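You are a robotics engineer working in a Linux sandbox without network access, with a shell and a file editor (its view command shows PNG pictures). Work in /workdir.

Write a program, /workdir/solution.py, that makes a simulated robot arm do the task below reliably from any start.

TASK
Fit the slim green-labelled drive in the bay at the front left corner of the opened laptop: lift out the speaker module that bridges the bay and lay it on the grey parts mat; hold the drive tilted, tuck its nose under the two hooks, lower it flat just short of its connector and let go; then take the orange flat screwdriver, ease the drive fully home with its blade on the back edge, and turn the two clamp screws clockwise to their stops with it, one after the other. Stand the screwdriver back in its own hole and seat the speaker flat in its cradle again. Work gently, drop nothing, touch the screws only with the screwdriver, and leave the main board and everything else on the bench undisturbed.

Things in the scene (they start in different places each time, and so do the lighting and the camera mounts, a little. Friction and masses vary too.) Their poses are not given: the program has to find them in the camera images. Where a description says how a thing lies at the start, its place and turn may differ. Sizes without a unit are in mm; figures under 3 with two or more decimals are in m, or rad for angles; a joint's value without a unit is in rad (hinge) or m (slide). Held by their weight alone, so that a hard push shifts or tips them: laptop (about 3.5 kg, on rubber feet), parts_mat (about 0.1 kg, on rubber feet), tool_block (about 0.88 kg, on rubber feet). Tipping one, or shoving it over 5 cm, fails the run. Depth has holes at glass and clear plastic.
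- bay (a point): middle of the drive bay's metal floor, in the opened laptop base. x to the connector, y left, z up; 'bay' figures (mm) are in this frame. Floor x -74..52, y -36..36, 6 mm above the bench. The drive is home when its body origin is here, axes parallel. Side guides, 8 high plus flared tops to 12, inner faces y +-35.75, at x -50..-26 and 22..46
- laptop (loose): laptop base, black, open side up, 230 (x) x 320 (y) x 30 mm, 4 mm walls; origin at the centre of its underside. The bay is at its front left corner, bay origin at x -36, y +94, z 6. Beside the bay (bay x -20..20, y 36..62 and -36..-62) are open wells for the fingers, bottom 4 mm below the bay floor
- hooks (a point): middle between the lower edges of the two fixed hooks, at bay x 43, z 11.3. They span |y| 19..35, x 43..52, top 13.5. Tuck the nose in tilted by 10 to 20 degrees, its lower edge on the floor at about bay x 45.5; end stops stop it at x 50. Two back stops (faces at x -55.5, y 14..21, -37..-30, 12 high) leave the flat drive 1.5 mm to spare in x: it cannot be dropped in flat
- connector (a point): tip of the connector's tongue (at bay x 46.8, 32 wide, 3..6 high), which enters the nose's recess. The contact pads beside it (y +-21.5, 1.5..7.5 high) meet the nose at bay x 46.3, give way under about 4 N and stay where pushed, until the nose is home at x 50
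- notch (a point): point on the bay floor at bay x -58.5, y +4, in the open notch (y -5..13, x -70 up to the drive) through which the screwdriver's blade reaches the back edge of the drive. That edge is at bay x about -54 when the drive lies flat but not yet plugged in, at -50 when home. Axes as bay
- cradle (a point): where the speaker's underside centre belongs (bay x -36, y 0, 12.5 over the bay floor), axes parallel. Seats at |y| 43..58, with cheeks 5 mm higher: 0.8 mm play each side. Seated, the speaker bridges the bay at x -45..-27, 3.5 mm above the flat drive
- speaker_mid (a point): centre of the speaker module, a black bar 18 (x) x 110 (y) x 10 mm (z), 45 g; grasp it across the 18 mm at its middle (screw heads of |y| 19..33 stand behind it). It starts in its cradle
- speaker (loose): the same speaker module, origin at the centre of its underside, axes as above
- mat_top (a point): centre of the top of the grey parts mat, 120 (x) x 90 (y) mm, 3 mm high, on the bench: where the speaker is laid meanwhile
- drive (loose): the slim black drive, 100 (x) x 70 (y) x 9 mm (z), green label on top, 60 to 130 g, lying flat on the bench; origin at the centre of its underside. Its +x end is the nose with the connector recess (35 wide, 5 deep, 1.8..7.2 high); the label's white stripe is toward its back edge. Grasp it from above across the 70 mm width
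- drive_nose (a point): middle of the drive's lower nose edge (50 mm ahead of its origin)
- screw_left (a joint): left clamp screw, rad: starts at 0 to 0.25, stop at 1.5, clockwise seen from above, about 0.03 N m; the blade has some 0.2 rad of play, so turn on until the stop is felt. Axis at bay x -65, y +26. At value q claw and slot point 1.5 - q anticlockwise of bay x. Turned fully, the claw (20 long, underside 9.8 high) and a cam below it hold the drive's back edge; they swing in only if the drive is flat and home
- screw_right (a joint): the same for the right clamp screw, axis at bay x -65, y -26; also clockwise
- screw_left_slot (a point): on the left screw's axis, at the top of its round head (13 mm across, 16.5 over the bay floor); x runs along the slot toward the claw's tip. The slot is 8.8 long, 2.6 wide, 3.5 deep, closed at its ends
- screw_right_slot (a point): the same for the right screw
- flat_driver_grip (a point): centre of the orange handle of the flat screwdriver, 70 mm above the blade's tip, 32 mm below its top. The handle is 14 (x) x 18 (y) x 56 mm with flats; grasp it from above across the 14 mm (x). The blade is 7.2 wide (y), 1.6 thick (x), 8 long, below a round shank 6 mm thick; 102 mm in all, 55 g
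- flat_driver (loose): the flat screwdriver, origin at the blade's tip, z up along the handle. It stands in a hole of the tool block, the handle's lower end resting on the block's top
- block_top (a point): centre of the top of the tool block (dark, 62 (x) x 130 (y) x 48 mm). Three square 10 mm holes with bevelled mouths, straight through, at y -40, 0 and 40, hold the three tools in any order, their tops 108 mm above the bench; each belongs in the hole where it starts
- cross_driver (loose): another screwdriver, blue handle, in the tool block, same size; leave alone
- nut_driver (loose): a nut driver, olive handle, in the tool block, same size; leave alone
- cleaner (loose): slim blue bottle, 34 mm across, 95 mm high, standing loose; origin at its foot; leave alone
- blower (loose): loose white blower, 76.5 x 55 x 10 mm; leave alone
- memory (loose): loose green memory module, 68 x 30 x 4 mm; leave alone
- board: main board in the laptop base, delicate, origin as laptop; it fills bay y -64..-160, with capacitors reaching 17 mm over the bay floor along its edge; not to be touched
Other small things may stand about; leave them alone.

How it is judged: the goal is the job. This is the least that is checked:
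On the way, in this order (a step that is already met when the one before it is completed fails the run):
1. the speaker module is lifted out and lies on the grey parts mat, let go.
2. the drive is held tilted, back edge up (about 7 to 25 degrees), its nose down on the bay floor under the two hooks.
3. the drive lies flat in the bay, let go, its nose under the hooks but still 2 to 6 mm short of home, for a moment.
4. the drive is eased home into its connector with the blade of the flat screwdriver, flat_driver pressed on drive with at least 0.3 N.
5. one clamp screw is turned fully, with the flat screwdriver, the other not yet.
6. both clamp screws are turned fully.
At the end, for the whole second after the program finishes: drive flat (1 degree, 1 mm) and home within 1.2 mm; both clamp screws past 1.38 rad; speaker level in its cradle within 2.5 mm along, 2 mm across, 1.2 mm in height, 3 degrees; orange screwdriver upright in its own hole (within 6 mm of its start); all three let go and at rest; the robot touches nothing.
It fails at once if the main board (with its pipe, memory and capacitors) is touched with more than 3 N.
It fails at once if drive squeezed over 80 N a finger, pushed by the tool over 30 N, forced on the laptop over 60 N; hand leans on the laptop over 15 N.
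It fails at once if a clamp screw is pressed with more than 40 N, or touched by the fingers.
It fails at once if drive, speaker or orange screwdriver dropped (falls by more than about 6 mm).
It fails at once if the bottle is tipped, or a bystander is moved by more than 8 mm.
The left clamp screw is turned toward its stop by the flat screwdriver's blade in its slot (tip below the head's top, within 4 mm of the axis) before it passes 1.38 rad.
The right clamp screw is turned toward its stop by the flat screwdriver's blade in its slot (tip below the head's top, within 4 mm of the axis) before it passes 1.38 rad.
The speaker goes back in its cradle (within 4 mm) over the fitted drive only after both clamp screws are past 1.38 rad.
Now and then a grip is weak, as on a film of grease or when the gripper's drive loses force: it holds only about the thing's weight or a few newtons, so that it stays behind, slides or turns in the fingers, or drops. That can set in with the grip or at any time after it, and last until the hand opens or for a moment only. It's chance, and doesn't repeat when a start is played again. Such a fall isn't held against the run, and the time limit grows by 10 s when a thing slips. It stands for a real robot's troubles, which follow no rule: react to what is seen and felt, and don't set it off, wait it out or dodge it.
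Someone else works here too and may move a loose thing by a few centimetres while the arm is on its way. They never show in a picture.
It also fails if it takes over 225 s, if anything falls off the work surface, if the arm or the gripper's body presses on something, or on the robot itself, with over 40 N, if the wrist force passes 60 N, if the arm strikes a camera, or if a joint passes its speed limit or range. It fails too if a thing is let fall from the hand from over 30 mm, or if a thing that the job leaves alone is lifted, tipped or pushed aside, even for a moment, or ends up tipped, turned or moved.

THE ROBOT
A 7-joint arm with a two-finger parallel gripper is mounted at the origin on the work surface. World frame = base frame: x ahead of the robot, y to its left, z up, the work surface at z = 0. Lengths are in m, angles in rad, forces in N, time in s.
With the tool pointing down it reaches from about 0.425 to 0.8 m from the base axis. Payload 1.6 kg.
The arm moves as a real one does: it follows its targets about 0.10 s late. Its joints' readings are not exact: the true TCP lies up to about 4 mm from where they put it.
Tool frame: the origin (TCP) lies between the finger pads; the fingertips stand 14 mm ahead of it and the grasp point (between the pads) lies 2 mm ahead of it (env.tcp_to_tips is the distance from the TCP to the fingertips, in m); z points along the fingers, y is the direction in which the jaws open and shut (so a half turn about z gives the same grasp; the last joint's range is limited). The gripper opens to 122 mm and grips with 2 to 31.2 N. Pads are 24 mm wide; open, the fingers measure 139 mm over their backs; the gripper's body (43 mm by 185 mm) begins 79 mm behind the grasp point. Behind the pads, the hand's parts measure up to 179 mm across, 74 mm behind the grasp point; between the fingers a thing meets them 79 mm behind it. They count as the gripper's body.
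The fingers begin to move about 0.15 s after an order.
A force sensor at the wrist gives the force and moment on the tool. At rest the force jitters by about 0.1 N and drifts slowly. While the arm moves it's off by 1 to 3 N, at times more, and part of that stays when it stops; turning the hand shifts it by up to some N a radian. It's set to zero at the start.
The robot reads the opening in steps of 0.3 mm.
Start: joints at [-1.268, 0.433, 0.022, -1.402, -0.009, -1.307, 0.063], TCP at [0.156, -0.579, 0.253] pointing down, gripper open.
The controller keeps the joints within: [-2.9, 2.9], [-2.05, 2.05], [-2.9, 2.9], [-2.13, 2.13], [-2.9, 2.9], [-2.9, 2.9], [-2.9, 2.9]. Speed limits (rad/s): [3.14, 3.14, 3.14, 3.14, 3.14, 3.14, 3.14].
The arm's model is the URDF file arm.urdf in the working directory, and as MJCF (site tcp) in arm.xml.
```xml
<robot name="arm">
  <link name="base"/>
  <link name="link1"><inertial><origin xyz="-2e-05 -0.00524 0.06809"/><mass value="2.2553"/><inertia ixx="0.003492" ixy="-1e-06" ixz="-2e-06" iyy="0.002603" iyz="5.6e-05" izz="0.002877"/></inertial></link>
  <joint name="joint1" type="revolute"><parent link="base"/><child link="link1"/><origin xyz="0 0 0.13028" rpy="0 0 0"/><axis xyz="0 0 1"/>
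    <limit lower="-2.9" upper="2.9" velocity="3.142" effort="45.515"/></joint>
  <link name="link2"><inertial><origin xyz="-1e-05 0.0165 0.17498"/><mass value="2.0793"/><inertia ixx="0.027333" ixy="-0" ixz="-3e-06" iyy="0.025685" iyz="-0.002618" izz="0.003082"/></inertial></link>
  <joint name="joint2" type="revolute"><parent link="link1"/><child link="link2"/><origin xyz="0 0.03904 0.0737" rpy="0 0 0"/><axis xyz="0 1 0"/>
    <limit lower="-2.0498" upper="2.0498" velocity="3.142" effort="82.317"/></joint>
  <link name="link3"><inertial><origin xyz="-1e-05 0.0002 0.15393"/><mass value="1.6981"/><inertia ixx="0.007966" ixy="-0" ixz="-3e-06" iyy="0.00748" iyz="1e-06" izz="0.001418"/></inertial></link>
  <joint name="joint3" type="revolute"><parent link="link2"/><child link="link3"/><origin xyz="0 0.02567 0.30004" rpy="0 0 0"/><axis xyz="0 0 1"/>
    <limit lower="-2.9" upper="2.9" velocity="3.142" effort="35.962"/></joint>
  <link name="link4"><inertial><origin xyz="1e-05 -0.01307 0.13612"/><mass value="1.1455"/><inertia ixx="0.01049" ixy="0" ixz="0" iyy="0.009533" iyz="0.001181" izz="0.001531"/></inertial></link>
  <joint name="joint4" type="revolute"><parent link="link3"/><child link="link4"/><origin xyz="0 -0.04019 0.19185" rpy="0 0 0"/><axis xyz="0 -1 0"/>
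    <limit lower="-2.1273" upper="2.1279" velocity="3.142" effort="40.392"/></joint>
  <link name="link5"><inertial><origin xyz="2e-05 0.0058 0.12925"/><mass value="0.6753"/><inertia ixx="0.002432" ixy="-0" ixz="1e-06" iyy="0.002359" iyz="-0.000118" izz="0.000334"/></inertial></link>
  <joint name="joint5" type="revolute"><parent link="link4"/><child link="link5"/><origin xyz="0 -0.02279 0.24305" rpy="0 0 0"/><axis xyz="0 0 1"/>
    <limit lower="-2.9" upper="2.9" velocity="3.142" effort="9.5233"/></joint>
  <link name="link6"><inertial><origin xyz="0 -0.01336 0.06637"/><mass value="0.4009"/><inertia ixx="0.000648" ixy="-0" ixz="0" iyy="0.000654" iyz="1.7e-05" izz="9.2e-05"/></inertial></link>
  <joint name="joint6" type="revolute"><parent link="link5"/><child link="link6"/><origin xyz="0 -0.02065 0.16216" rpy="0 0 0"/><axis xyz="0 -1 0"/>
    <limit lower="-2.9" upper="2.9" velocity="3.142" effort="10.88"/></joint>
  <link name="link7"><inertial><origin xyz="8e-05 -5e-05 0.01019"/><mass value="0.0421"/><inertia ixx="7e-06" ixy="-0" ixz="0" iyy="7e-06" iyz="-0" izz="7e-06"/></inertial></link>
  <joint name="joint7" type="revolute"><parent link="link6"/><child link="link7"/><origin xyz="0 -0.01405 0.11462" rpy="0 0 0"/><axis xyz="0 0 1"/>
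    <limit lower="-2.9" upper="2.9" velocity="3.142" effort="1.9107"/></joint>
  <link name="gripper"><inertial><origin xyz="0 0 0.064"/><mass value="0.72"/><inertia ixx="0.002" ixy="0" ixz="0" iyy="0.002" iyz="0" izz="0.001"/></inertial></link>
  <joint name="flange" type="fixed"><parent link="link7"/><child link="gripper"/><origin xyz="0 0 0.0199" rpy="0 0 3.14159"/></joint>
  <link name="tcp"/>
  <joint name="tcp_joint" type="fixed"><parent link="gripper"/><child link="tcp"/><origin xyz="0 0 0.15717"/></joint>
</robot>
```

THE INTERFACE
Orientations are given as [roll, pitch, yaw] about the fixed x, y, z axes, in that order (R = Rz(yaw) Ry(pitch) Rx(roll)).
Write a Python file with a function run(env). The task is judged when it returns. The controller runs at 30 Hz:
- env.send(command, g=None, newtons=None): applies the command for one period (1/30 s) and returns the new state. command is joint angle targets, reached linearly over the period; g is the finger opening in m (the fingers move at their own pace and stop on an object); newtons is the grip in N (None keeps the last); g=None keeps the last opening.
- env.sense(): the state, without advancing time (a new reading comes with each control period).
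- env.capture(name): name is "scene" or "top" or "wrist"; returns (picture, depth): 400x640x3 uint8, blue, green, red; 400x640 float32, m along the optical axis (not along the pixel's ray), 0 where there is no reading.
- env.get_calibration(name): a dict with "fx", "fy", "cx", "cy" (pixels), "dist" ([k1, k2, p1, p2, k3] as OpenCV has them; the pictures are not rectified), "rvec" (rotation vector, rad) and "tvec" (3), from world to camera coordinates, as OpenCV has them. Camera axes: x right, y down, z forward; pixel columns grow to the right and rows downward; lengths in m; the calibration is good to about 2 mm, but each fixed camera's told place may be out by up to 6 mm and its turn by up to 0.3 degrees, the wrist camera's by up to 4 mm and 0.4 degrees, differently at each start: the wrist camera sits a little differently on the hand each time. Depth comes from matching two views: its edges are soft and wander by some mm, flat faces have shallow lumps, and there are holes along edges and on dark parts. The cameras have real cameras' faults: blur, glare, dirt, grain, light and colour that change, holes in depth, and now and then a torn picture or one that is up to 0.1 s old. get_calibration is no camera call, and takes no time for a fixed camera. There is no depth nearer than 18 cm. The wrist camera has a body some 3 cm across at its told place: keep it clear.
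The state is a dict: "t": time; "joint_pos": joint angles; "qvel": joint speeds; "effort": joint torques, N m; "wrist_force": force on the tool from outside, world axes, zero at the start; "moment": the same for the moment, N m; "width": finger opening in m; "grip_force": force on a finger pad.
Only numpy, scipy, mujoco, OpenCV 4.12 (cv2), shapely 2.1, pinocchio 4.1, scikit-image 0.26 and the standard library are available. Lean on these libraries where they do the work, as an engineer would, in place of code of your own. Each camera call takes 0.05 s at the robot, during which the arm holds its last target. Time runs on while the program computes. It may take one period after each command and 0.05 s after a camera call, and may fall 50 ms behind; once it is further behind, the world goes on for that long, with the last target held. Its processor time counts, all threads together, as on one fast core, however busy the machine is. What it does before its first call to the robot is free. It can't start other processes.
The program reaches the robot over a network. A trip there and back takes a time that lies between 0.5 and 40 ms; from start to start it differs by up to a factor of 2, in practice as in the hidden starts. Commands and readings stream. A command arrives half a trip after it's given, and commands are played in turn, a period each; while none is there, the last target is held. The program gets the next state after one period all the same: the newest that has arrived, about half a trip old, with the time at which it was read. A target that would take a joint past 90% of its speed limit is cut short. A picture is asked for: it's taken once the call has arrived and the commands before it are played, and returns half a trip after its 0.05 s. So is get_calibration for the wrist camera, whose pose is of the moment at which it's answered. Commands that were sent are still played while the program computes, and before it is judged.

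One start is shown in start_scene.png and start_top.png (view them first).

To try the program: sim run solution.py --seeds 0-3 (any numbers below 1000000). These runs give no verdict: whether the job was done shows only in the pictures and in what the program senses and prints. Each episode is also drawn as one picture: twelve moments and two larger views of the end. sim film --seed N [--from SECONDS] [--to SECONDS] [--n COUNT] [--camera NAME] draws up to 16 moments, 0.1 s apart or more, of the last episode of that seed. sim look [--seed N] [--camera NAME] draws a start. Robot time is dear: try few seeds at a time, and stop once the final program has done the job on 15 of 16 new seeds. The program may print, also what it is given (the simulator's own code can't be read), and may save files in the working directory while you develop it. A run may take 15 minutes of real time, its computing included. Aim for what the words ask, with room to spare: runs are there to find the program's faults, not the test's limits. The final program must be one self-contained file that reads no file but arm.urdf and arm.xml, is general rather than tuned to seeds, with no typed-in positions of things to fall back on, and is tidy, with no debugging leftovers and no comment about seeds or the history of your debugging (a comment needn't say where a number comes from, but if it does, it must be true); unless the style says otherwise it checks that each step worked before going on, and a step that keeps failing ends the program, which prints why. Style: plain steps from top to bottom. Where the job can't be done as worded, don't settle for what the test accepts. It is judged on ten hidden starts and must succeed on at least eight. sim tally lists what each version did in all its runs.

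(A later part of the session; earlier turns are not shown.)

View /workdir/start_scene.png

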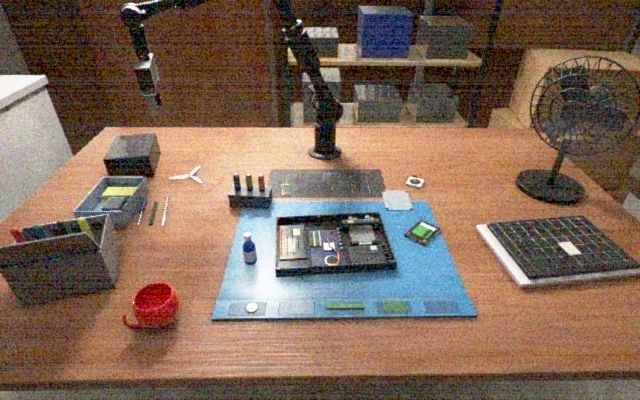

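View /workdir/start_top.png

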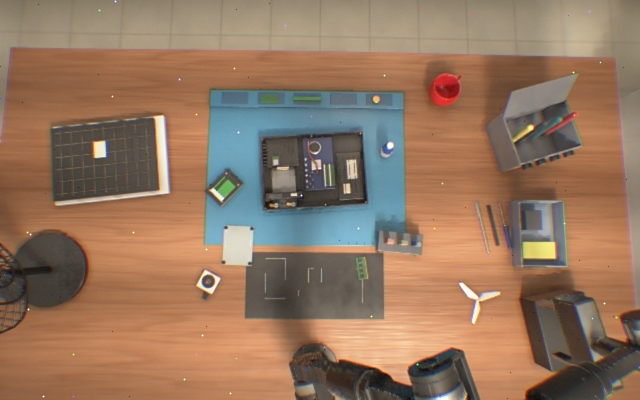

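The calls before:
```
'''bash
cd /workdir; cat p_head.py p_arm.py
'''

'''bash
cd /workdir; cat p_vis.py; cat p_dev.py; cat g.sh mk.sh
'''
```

```text
"""Fit the drive in the laptop's bay, clamp it, and put screwdriver and speaker back.

Lengths are in mm and poses are 4x4 matrices, in the frame that the joint readings give.
The fixed cameras say roughly where things are. All fine work is measured with the wrist
camera, which sees the held thing and the place where it goes in the same picture.
"""
from collections import deque, namedtuple
from contextlib import suppress
from itertools import product
from operator import itemgetter

import cv2
import mujoco
import numpy as np
from numpy.linalg import inv, norm
from scipy.ndimage import gaussian_filter1d, grey_closing
from scipy.optimize import least_squares

cv2.setNumThreads(1)


class Failed(Exception):
    """A step did not work."""


class Slipped(Failed):
    """The held thing has moved in the fingers or has left them."""


class BayLost(Failed):
    """The bay is not where it was."""


# ---------------------------------------------------------------- poses

def pose(x=0.0, y=0.0, z=0.0, roll=0.0, pitch=0.0, yaw=0.0):
    """A shift, and a turn given as a rotation vector in degrees."""
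    T = np.eye(4)
    T[:3, :3] = cv2.Rodrigues(np.radians([roll, pitch, yaw]))[0]
    T[:3, 3] = x, y, z
    return T


def parts(T):
    """The six numbers that pose() makes T from."""
    return np.r_[T[:3, 3], np.degrees(cv2.Rodrigues(T[:3, :3])[0].ravel())]


def apply(T, points):
    return np.asarray(points, float) @ T[:3, :3].T + T[:3, 3]


def heading(T):
    return np.degrees(np.arctan2(T[1, 0], T[0, 0]))


def lean(T):
    return np.degrees(np.arccos(min(1.0, abs(T[2, 2]))))


def wrap(degrees):
    return (degrees + 180) % 360 - 180


def level(T, z):
    """T laid level at height z."""
    return pose(T[0, 3], T[1, 3], z, yaw=heading(T))


def raised(T, dz):
    return pose(z=dz) @ T


def above(x=0.0, y=0.0, z=0.0, yaw=0.0):
    """The hand pointing down, its camera side toward yaw."""
    return pose(x, y, z, yaw=yaw) @ pose(roll=180)


# ---------------------------------------------------------------- the arm

RATE = 30
TIPS = 14.0                     # fingertips ahead of the TCP
TCP = np.eye(4)
JOINT_LIMITS = np.array([2.9, 2.049, 2.9, 2.127, 2.9, 2.9, 2.9]) - 0.012
NEAREST = 442.0                 # from the base, for a hand that points down at the bench

# Which joints make a move, and the weights of x, y, z and the turns about them.
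# The big joints stick and have backlash, so small sideways moves are left to the wrist.
WHOLE_ARM = [0, 1, 3, 4, 5, 6], np.array([1, 1, 1, 300, 300, 300])
FIXED_BASE = [1, 3, 4, 5, 6], np.array([1, 1, 1, 20, 20, 300])
WRIST = [4, 5, 6], np.array([1, 1, 0, 0, 0, 300])

# The servos, as identified from the joint torques: friction (N m, and per N m of load),
# stiffness (N m/rad) and the rate (1/s) at which their integrators take over an error.
FRICTION = np.array([1.6, 1.3, 0, 1.3, 0, 0, 0])
LOAD_FRICTION = np.array([0, 0.275, 0, 0.125, 0, 0, 0])
STIFFNESS = np.array([400, 800, 1, 480, 1, 1, 1])
CATCH_UP = 5.0


def within_reach(hand):
    """The hand pose, leant outward about its fingertips if the elbow could not fold far enough."""
    x, y = hand[:2, 3]
    angle = np.degrees(max(0.0, NEAREST - np.hypot(x, y)) / 300)
    tips = pose(*apply(hand, (0, 0, TIPS)))
    return raised(tips @ pose(0, 0, 0, *angle * np.array([-y, x]) / np.hypot(x, y)) @ inv(tips) @ hand, 0.3 * angle)


class Arm:
    def __init__(self, env):
        self.env = env
        self.model = mujoco.MjModel.from_xml_path("arm.xml")
        self.data = mujoco.MjData(self.model)
        self.state = env.sense()
        self.q = np.array(self.state["joint_pos"])
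        self.boost = np.zeros(7)
        self.opening, self.newtons = 122.0, 10.0
        self.held_width = None      # the opening while something is held
        self.lost_at = None         # where the hand was when it left the fingers
        self.wrenches = deque(maxlen=8)
        self.zero = np.zeros(6)

    def forward(self, q):
        self.data.qpos[:] = q
        mujoco.mj_kinematics(self.model, self.data)
        T = np.eye(4)
        T[:3, :3] = self.data.site_xmat[0].reshape(3, 3)
        T[:3, 3] = 1000 * self.data.site_xpos[0]
        return T

    @property
    def hand(self):
        return self.forward(self.state["joint_pos"])

    @property
    def target(self):
        return self.forward(self.q)

    @property
    def width(self):
        return 1000 * self.state["width"]

    def solve(self, goal, q, tip=TCP, mode=WHOLE_ARM, rounds=3):
        """Joint angles near q that bring the frame `tip`, given in the hand, to the goal."""
        joints, weights = mode
        q, jacobian = q.copy(), np.zeros((6, 7))
        for _ in range(rounds):
            now = self.forward(q) @ tip
            mujoco.mj_comPos(self.model, self.data)
            mujoco.mj_jac(self.model, self.data, jacobian[:3], jacobian[3:], now[:3, 3] / 1000,
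                          self.model.site_bodyid[0])
            jacobian[:3] *= 1000
            error = np.r_[goal[:3, 3] - now[:3, 3], np.radians(parts(goal @ inv(now))[3:])]
            step = np.linalg.lstsq(weights[:, None] * jacobian[:, joints], weights * error, rcond=None)[0]
            q[joints] += step / max(1.0, np.abs(step).max() / 0.3)
        return q

    def posture(self, goal):
        """Joint angles for a hand pose; the elbow swings out if the last joint runs short."""
        azimuth = np.arctan2(goal[1, 3], goal[0, 3])
        twist = np.radians(wrap(np.degrees(azimuth) - heading(goal)))
        # Each start comes with the room that it must leave the elbow and the last joint.
        starts = [(self.q, 0, 0.02)] if abs(self.q[6]) > 2 and abs(wrap(heading(goal) - heading(self.target))) < 20 else []
        starts.append(([azimuth, 0.5, 0, -1.6, 0, -1, twist], 0, 0.17))
        for swing in (-0.3, 0.3, -0.6, 0.6, -0.9, 0.9, -1.2, -1.45):
            starts.append(([azimuth, 0.5, swing, -1.6, 0, -1, twist % (-2 * np.pi * np.sign(swing))], 0.1, 0.17))
        for start, elbow, last in starts:
            q = self.solve(goal, np.array(start), rounds=20)
            reached = norm(parts(inv(self.forward(q)) @ goal)) < 0.1
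            if reached and (np.abs(q) + [0, 0, 0, elbow, 0, 0, last] < JOINT_LIMITS).all():
                return q
        raise Failed(f"the place {goal[:3, 3].round()} is out of reach")

    def step(self, q):
        if (np.abs(q) > JOINT_LIMITS).any():
            raise Failed("a joint would pass its range")
        self.q = q
        self.state = self.env.send(q + self.boost, self.opening / 1000, self.newtons)
        self.boost = self.boost * np.exp(-CATCH_UP / RATE)
        self.wrenches.append(np.r_[self.state["wrist_force"], self.state["moment"]])
        if self.held_width and self.width < self.held_width - 4:
            self.held_width, self.lost_at = None, self.hand

    def check_hold(self):
        if self.lost_at is not None:
            raise Slipped("the held thing has left the fingers")

    def wait(self, seconds):
        for _ in range(round(seconds * RATE)):
            self.step(self.q)

    def settle(self):
        """Wait until the hand stands still."""
        self.wait(0.13)
        trail = deque(maxlen=4)
        for _ in range(RATE):
            self.step(self.q)
            trail.append(self.hand[:3, 3])
            if len(trail) == 4 and np.ptp(trail, axis=0).max() < 0.15:
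                break
        self.check_hold()

    def tare(self):
        self.zero = np.mean(self.wrenches, axis=0)

    def felt(self, frame=TCP, samples=2):
        """Force and moment since the last tare, in the axes of a frame."""
        wrench = np.mean(list(self.wrenches)[-samples:], axis=0) - self.zero
        return (wrench.reshape(2, 3) @ frame[:3, :3]).ravel()

    def unstick(self, change):
        """Lead the targets so that the big joints overcome their friction at once."""
        self.data.qpos[:] = self.state["joint_pos"]
        mujoco.mj_forward(self.model, self.data)
        load = self.data.qfrc_bias
        way = np.sign(change) * (np.abs(change) > 3e-4) * (FRICTION > 0)
        lacking = FRICTION + LOAD_FRICTION * np.abs(load) - way * (self.state["effort"] - load)
        lead = way * np.maximum(lacking, 0) / STIFFNESS
        if np.abs(lead).max() > 1e-3:
            for share in (0.25, 0.25, 0.2, 0.13, 0.07):
                self.boost = self.boost + share * lead
                self.step(self.q)

    def travel(self, goal):
        """A long move through free space, even in the joints but never sagging."""
        start, change = self.q, self.posture(within_reach(goal)) - self.q
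        origin, end = self.target[:3, 3], self.forward(start + change)[:3, 3]
        steps = int(RATE * max(0.5 + norm(end - origin) / 450, 0.3 + np.abs(change).max() / 1.35))
        for s in np.arange(1, steps + 1) / steps:
            share = s ** 3 * (10 - 15 * s + 6 * s * s)
            q = start + share * change
            hand = self.forward(q)
            arch = 30 * abs(change[2]) * np.sin(np.pi * share)      # a swinging elbow bends the path
            sag = origin[2] + share * (end[2] - origin[2]) + arch - hand[2, 3]
            self.step(self.solve(raised(hand, sag), q) if sag > 0 else q)
        self.settle()

    def glide(self, goal, speed, tip=TCP, mode=WHOLE_ARM, turn=30.0, until=None):
        """Move `tip` straight to the goal (mm/s, degrees/s). True if `until` stopped it."""
        start = self.target @ tip
        change = parts(inv(start) @ goal)
        steady = max(norm(change[:3]) / speed, norm(change[3:]) / turn, 0.1)
        ramp = min(steady, 0.1 + speed / 300)
        times = np.arange(0.5, np.ceil((steady + ramp) * RATE)) / RATE
        shares = np.cumsum(np.clip(np.minimum(times, times[-1] + times[0] - times) / ramp, 0, 1))
        self.unstick(self.solve(goal, self.q, tip, mode) - self.q)
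        for share in shares / shares[-1]:
            self.step(self.solve(start @ pose(*share * change), self.q, tip, mode))
            if self.lost_at is not None or (until and until()):
                self.settle()
                return True
        self.settle()
        return False

    def lift(self, dz, speed=80):
        self.glide(raised(self.target, dz), speed)

    def rest_base(self):
        """Accept where the joints that carry no weight have stuck, so that they stay there."""
        self.q[[0, 2]] = self.state["joint_pos"][[0, 2]]

    def fingers(self, opening, newtons=None, wait=True):
        self.held_width = self.lost_at = None
        self.opening, self.newtons = opening, newtons or self.newtons
        if wait:
            self.wait(0.25)
            widths = deque(maxlen=5)
            for _ in range(3 * RATE):
                self.step(self.q)
                widths.append(self.width)
                if len(widths) == 5 and np.ptp(widths) < 0.4:
                    break
```

```text
# ---------------------------------------------------------------- what things look like

# Weights of blue, green and red that make a mark stand out from its surroundings.
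LIGHT = np.float32([1, 1, 1]) / 3
GREEN = np.float32([-0.5, 1, -0.5])
BRASS = np.float32([-1, 0, 1])
ORANGE = np.float32([-0.5, -0.5, 1])


def disc(x, y, z, radius, colour, count=16):
    """A round mark: points on its outline, their outward normals, and its colour."""
    angles = np.linspace(0, 2 * np.pi, count, endpoint=False)
    normals = np.c_[np.cos(angles), np.sin(angles), 0 * angles]
    return [x, y, z] + radius * normals, normals, colour


def patch(x, y, z, length, width, colour, sides="xy", count=6):
    """A rectangular mark, or only its two sides that face along x or along y."""
    points, normals = [], []
    for side in sides:
        out, along = np.eye(3)[[0, 1] if side == "x" else [1, 0]]
        half, run = np.array([length, width] if side == "x" else [width, length]) / 2
        for sign in (-1, 1):
            for s in np.linspace(-0.75, 0.75, count):
                points.append([x, y, z] + sign * half * out + s * run * along)
                normals.append(sign * out)
    return np.array(points), np.array(normals), colour


def grille(first, end, way):
    """Half of the speaker's grille: three dark slits, and the end of its lighter field."""
    edges = [(end, way)] + [(first + 6.5 * k + 0.6 * side, -side) for k in range(3) for side in (-1, 1)]
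    rows = [(x, y, 11.1, 0, out, 0) for y, out in edges for x in (-3.5, 0, 3.5)]
    return *np.hsplit(np.array(rows), 2), LIGHT


# Marks in each thing's own frame (the laptop's in the bay frame). Sizes that the task does
# not give were measured in wrist pictures.
SCREWS = {"left": (-65, 26), "right": (-65, -26)}
HEAD_TOP = 16.5
HEADS = [disc(x, y, HEAD_TOP, 6.5, LIGHT, 24) for x, y in SCREWS.values()]
LAPTOP_MARKS = HEADS + [
    patch(76, 21, 7, 30, 22, GREEN), patch(72, 21, 9, 16, 16, LIGHT),
    patch(56, -104, 10, 30, 30, LIGHT), patch(20, -144, 12.3, 68, 5, LIGHT),
    disc(111, -102, 8, 17, -LIGHT, 24), patch(52, 0, 10, 4, 36, LIGHT, "y", 3),
    *[disc(x, y, 21.7, 2, LIGHT, 12) for x, y in ((-72, 59), (144, 59), (144, -94))],
    *[disc(x, -72, 17, 3.3, LIGHT, 12) for x in range(-12, 74, 17)],
    *[patch(x, -90.1, 6.5, 6, 5, BRASS, count=3) for x in (-14, 10, 34)]]
DRIVE_MARKS = [
    *[disc(x, y, 9.2, 3.2, LIGHT) for x in (-36, 36) for y in (-26.22, 26.22)],
    patch(0.75, -8, 9.2, 50, 32, GREEN), patch(0.75, 22, 9.2, 50, 4, GREEN),
    patch(-30.1, 0, 9.3, 12, 48, LIGHT, "x"),
    *[patch(x, -8, 9.2, 12, 32, GREEN, "y") for x in (-16, 18)]]
SPEAKER_MARKS = [patch(0, -30, 11.1, 9, 19, LIGHT), grille(10, 6.1, -1), grille(29.5, 46.1, 1)]
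MAT_MARKS = [disc(x, y, 3, 5.5, -LIGHT) for x in (-53, 53) for y in (-39.7, 39.7)]
CLAW_MARKS = [patch(14.5, 0, 12, 10, 9, colour, "y") for colour in (BRASS, LIGHT)]
CAP_MARK = disc(0, 0, 102, 6.4, -ORANGE, 24)
HOLE_MARK = patch(0, 0, 48, 13, 13, -LIGHT)
HANDLE_LINES = np.array([(0, 9, 50), (0, 6.4, 98)])     # the dark groove, and the foot of the cap

# Sketches for the coarse search: rectangles (x from, to, y from, to, value), the outermost first.
BLACK, WHITE, STEEL = (60, 60, 60), (210, 210, 210), (150, 150, 150)
NAVY, LEAF = (125, 80, 75), (90, 155, 85)
LAPTOP_SKETCH = [
    (-79, 151, -254, 66, BLACK), (-20, 43, -36, 36, STEEL), (47, 54, -18, 18, WHITE),
    (61, 91, 10, 32, LEAF), (64, 80, 13, 29, WHITE), (-22, 142, -154, -65, NAVY),
    (41, 71, -119, -89, WHITE), (-14, 54, -158, -126, LEAF), (-14, 54, -131, -126, WHITE),
    (-14, 54, -146, -141, WHITE), (8, 66, -218, -190, STEEL), (-36, -6, -196, -176, STEEL),
    (-71, -59, 20, 32, WHITE), (-71, -59, -32, -20, WHITE)]
BAY_SKETCH = [(-79, 100, -125, 66, BLACK), *LAPTOP_SKETCH[1:]]
DRIVE_SKETCH = [(-50, 50, -35, 35, BLACK), (-38, 26, -24, 8, LEAF), (-38, 26, 20, 24, LEAF),
                (-36, -24, -24, 24, WHITE)]
SPEAKER_SKETCH = [(-8.5, 8.5, -54, 54, BLACK), (-6, 6, 6, 46, (85, 85, 85)),
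                  (-4.5, 4.5, -39.5, -20.5, WHITE)]
MAT_SKETCH = [(-72, 72, -57, 57, 0), (-60, 60, -45, 45, 1),
              *[(x - 5, x + 5, y - 5, y + 5, 0) for x in (-53, 53) for y in (-40, 40)]]
BLOCK_SKETCH = [(-50, 50, -85, 85, 0), (-31, 31, -65, 65, 48), (-8, 8, -50, 50, 65)]
HOLE_SKETCH = [(-13, 13, -13, 13, 1), (-6.5, 6.5, -6.5, 6.5, 0)]
HANDLE_SKETCH = [(-13, 13, -14, 14, 0), (-7, 7, -9, 9, 1), (-6.2, 6.2, -2.5, 2.5, 0),
                 (-2.5, 2.5, -6.2, 6.2, 0), (-4.9, 4.9, -4.9, 4.9, 0)]

# Boxes round the things, as far as they hide what lies behind them.
SPEAKER_BOX = (-10, 10), (-56, 56), (0, 10)
DRIVE_BOX = (-51, 51), (-36, 36), (0, 9)
HANDLE_BOX = (-8, 8), (-10, 10), (42, 102)
SHANK_BOX = (-3.6, 3.6), (-4, 4), (0, 42)


def tones(image):
    """Brightness and two stretched colour differences."""
    return cv2.transform(image, np.float32([LIGHT, 2 * GREEN, -0.7 * BRASS]))


def paint(sketch, pitch):
    x0, x1, y0, y1, ground = sketch[0]
    size = int((x1 - x0) / pitch), int((y1 - y0) / pitch)
    x, y = np.meshgrid(*[low + (np.arange(4 * n) + 0.5) * pitch / 4 for low, n in zip((x0, y0), size)])
    image = np.zeros(x.shape + (np.size(ground),), np.float32)
    for x0, x1, y0, y1, value in sketch:
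        image[(x >= x0) & (x <= x1) & (y >= y0) & (y <= y1)] = value
    image = cv2.resize(image, size, interpolation=cv2.INTER_AREA)
    return tones(image) if image.ndim == 3 else image


# ---------------------------------------------------------------- pictures

def camera_pose(calibration):
    return inv(pose(*1000 * np.ravel(calibration["tvec"]), *np.degrees(np.ravel(calibration["rvec"]))))


def middle(a, b, c):
    return np.maximum(np.minimum(a, b), np.minimum(np.maximum(a, b), c))


class View:
    """An undistorted picture, the median of three so that a torn or stale one drops out."""

    def __init__(self, frames, calibration, camera, hand=None):
        c = calibration
        self.K = np.array([[c["fx"], 0, c["cx"]], [0, c["fy"], c["cy"]], [0, 0, 1]])
        self.camera, self.hand = camera, hand
        image = middle(*[frame[0] for frame in frames])
        smooth = cv2.medianBlur(image, 3)
        image = np.where(cv2.absdiff(image, smooth) > 45, smooth, image)
        maps = cv2.initUndistortRectifyMap(self.K, np.asarray(c["dist"]), None, self.K,
                                           image.shape[1::-1], cv2.CV_32FC1)
        self.image = cv2.remap(image, *maps, cv2.INTER_CUBIC).astype(np.float32)
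        self.depth = 1000 * cv2.remap(middle(*[frame[1] for frame in frames]), *maps, cv2.INTER_NEAREST)
        self.hidden = np.zeros(image.shape[:2], np.uint8)

    def project(self, T, points):
        seen = apply(inv(self.camera) @ T, points)
        return seen[..., :2] / np.maximum(seen[..., 2:], 1) * self.K.diagonal()[:2] + self.K[:2, 2]

    def hide(self, T, box):
        corners = np.reshape(np.meshgrid(*box), (3, -1)).T
        cv2.fillConvexPoly(self.hidden, cv2.convexHull(self.project(T, corners).astype(np.int32)), 1)

    def sample(self, pixels, image=None):
        return cv2.remap(self.image if image is None else image, pixels.astype(np.float32), None,
                         cv2.INTER_LINEAR, borderMode=cv2.BORDER_REPLICATE)

    def visible(self, pixels):
        inside = (pixels > 8).all(-1) & (pixels < np.array(self.hidden.shape[::-1]) - 8).all(-1)
        return inside & (self.sample(pixels.reshape(len(pixels), -1, 2), self.hidden).reshape(inside.shape) == 0)

    def tones(self):
        return tones(self.image)

    def greyness(self):
        blue, green, red = cv2.split(self.image)
        least, most = np.minimum(np.minimum(blue, green), red), np.maximum(np.maximum(blue, green), red)
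        return 100 * least / (most + 20) + 0.25 * self.image @ LIGHT

    def heights(self):
        rows, columns = np.indices(self.depth.shape)
        a, b, c = self.camera[2, :3] @ inv(self.K)
        z = (a * columns + b * rows + c) * self.depth + self.camera[2, 3]
        z = np.where(self.depth > 0, np.clip(z, 0, 70), 0)
        return cv2.medianBlur(z.astype(np.float32), 3)

    def search(self, layer, sketch, z, around, span, yaws, pitch, absolute=False):
        """The best places for a sketch lying at height z: (score, pose), best first."""
        template = paint(sketch, pitch)
        x0, x1, y0, y1 = sketch[0][:4]
        half = span + np.hypot(max(-x0, x1), max(-y0, y1))
        axis = np.arange(-half, half, pitch)
        x, y = np.meshgrid(axis, axis)
        pixels = self.project(around, np.dstack([x, y, np.full_like(x, z)]))
        plan, shown = self.sample(pixels, layer), self.visible(pixels)
        plan[~shown] = np.median(plan[shown][::7], axis=0) if shown.any() else 0
        plan += np.random.default_rng(0).normal(0, 1, plan.shape).astype(np.float32)  # no flat spots
        found = []
        for yaw in yaws:
            turn = cv2.getRotationMatrix2D((half / pitch, half / pitch), float(yaw), 1)
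            turned = cv2.warpAffine(plan, turn, x.shape, borderMode=cv2.BORDER_REPLICATE)
            if absolute:
                scores = 1 - cv2.matchTemplate(turned, template, cv2.TM_SQDIFF) / (template.var() * template.size)
            else:
                scores = cv2.matchTemplate(turned, template, cv2.TM_CCOEFF_NORMED)
            for _ in range(3):
                _, score, _, (i, j) = cv2.minMaxLoc(scores)
                cv2.circle(scores, (i, j), int(40 / pitch), -9, -1)
                found.append((score, around @ pose(yaw=yaw) @ pose(axis[i] - x0 - pitch / 2, axis[j] - y0 - pitch / 2)))
        best = []
        for score, T in sorted(found, key=lambda item: -item[0]):
            if all(norm(T[:2, 3] - other[:2, 3]) > 40 for _, other in best):
                best.append((score, T))
        return best

    def surface(self, T, x, y, z):
        """Points, in the frame T, that the depth shows toward the grid x by y at height z."""
        pixels = self.project(T, np.reshape(np.meshgrid(x, y, [z]), (3, -1)).T)
        pixels = pixels[self.visible(pixels)].round().astype(int)
        depth = self.depth[pixels[:, 1], pixels[:, 0]]
        rays = np.c_[pixels, np.ones(len(pixels))] @ inv(self.K).T
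        return apply(inv(T) @ self.camera, (rays * depth[:, None])[depth > 0])

    def resting(self, T, box):
        """T, found in a level plane, moved and tilted onto the top face that the depth shows there.

        None if no such face stands out from what lies beside it; T itself if the depth has a hole.
        """
        (x0, x1), (y0, y1), (_, top) = box
        share = np.linspace(-0.7, 0.7, 12)
        face = self.surface(T, share * x1, share * y1, top)
        beside = self.surface(T, [x0 - 10, x0 - 6, x1 + 6, x1 + 10], share * y1, top)
        if len(face) < 20 or len(beside) < 8:
            return T
        a, b, c = least_squares(lambda p: np.r_[face @ [p[0], p[1], -1] + p[2], 80 * p[:2]], [0, 0, top],
                                loss=robust(len(face)), f_scale=3).x
        if np.percentile(np.abs(face @ [a, b, -1] + c), 75) > 2 or np.median(beside @ [a, b, -1] + c) < 3:
            return None
        eye = (inv(T) @ self.camera)[:3, 3]
        centre = eye + ([0, 0, top] - eye) * (eye[2] - np.median(face[:, 2])) / (eye[2] - top)
        return T @ pose(*centre, *np.degrees(np.arctan([b, -a]))) @ pose(z=-top)

    def spot(self, mark, T, reach):
        """Find a mark within `reach` pixels of where T puts it: (centre, its pixel, weight) or None.

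        The outline is fitted with a shift and a swelling, since bright marks bloom.
        """
        points, normals, colour = mark
        pixels = self.project(T, points)
        keep = self.visible(pixels)
        if keep.mean() < 0.6:
            return None
        along = (self.project(T, points + 0.1 * np.cross([0, 0, 1], normals)) - pixels)[keep]
        along /= norm(along, axis=1)[:, None]
        pixels, out = pixels[keep], along @ [[0, 1], [-1, 0]]
        axis = np.arange(-reach, reach + 1.0)
        trials = np.reshape(np.meshgrid(axis, axis, [0, 1.0]), (3, -1)).T
        at = pixels + trials[:, None, :2] + trials[:, None, 2:] * out
        steps = (self.sample(at - 1.2 * out) - self.sample(at + 1.2 * out)) @ colour
        votes = (np.sign(steps) * np.sqrt(np.abs(steps))).mean(1)
        shift = trials[np.argmax(votes - 0.02 * norm(trials[:, :2], axis=1))]
        design, across = np.c_[out, np.ones(len(out))], np.arange(-3.5, 3.6, 0.5)
        for _ in range(2):
            at = (pixels + shift[:2] + shift[2] * out)[:, None] + across[:, None] * out[:, None]
            profiles = sum(self.sample(at + s * along[:, None]) for s in (-0.8, 0, 0.8)) / 3
            contrast = (profiles[:, :5].mean(1) - profiles[:, -5:].mean(1)) @ colour
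            linear = (profiles / 255) ** 2.2 @ colour
            slopes = np.maximum(linear[:, :-2] - linear[:, 2:], 0)
            slopes = np.maximum(slopes - 0.3 * slopes.max(1)[:, None], 0) + 1e-12
            offsets = slopes @ across[1:-1] / slopes.sum(1)
            weights = trust = np.clip((contrast - 2) / 12, 0, 1)
            for _ in range(5):
                normal = design.T @ (design * weights[:, None]) + np.diag([0.01, 0.01, 0.3])
                change = np.linalg.solve(normal, design.T @ (weights * offsets) - [0, 0, 0.3 * shift[2]])
                weights = trust / (1 + ((offsets - design @ change) / 0.35) ** 2)
            shift = shift + change
        if weights.mean() < 0.35:
            return None
        normal = normal[:2, :2] - np.outer(normal[:2, 2], normal[2, :2]) / normal[2, 2]
        centre = points.mean(0)
        return centre, self.project(T, centre) + shift[:2], np.linalg.cholesky(normal / (4 + len(out) / 4)).T

    def spots(self, marks, T, reach):
        found = [spot for spot in (self.spot(mark, T, reach) for mark in marks) if spot]
        return [np.array(column) for column in zip(*found)]

    def misfit(self, T, spots):
        centres, pixels, weights = spots
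        return np.einsum("nij,nj->ni", weights, self.project(T, centres) - pixels)

    def fit(self, marks, guess, doubt, reach=6):
        """The pose near the guess that explains the marks, and how many agree with it.

        `doubt` is how far each of the six numbers of the guess may be off.
        """
        x = np.zeros(6)
        for radius in (reach, 3, 2):
            spots = self.spots(marks, guess @ pose(*x), radius)
            if not spots:
                return guess, 0
            x = least_squares(
                lambda x: np.r_[self.misfit(guess @ pose(*x), spots).ravel(), 0.12 * x / doubt], x,
                loss=robust(2 * len(spots[0])), f_scale=0.15 * radius, ftol=1e-4, max_nfev=20).x
        T = guess @ pose(*x)
        return T, int((norm(self.misfit(T, spots), axis=1) < 0.6).sum())


def robust(count):
    """A loss for least_squares: Cauchy for the first `count` residuals, squares for the rest."""
    def loss(z):
        soft = np.array([np.log1p(z), 1 / (1 + z), -1 / (1 + z) ** 2])
        return np.where(np.arange(len(z)) < count, soft, [z, np.ones_like(z), np.zeros_like(z)])
    return loss



# ---- development harness
import pickle, traceback, time
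np.set_printoptions(suppress=True,linewidth=200)
_run=run
def run(env):
    log=[]; views=[]; jobs=[]
    tag='%.4f'%env.get_calibration('top')['tvec'][1]; print('TAG',tag)
    st=Arm.step; lk=Job.look; ini=Job.__init__
    faults=list(globals().get('FAULTS',{}).get(tag,[])); since=[0,None]; until=[0]
    def step(s,q):
        j=jobs[0] if jobs else None; t=s.state['t']; keep=s.opening
        if j and j.held is not since[1]: since[:]=t,j.held
        if j and faults and j.held and j.held.name==faults[0][0] and t-since[0]>faults[0][1]:
            print('FAULT',faults.pop(0),t,s.hand[:3,3].round()); until[:]=t+.5,j.held.width+3
        if t<until[0]: s.opening=until[1]
        try: st(s,q)
        finally: s.opening=keep; log.append((q.copy(),s.state,s.opening))
    def look(s):
        v=lk(s); views.append(dict(t=s.arm.state['t'],image=v.image.astype(np.uint8),depth=v.depth.astype(np.float16) if v.hand[2,3]>75 and (not s.held or v.hand[2,3]>180) else None,K=v.K,camera=v.camera,hand=v.hand,width=s.arm.width,held=s.held and s.held.name,places=dict(s.places),**{k:getattr(s,k,None) for k in ('bay','grip','drive','speaker','mat','block','hole')})); return v
    def init(s,e): ini(s,e); jobs.append(s)
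    Arm.step=step; Job.look=look; Job.__init__=init
    try: _run(env)
    except Exception: print(traceback.format_exc())
    for v in views: v['image']=cv2.imencode('.jpg',v['image'],[cv2.IMWRITE_JPEG_QUALITY,97,cv2.IMWRITE_JPEG_SAMPLING_FACTOR,cv2.IMWRITE_JPEG_SAMPLING_FACTOR_444])[1]
    pickle.dump((log,views,{k:getattr(jobs[0],k,None) for k in ('mount','grip','bay')}),open(f'd/r_{tag}.pkl','wb'))
grep -E "^seed.*(ran|stop)|peaks|TAG|FAULT|Done|Stopped|_[a-z]+: |Trace|File|Error|slid|blade|stop |seated|notch|s  mat|fingertips|flat F|cradle" o.txt | cut -c1-170
cd /workdir; cat p_head.py p_arm.py p_vis.py p_job.py | grep -v ' #D$' > solution.py; cat p_head.py p_arm.py p_vis.py p_job.py p_dev.py > dev.py
```

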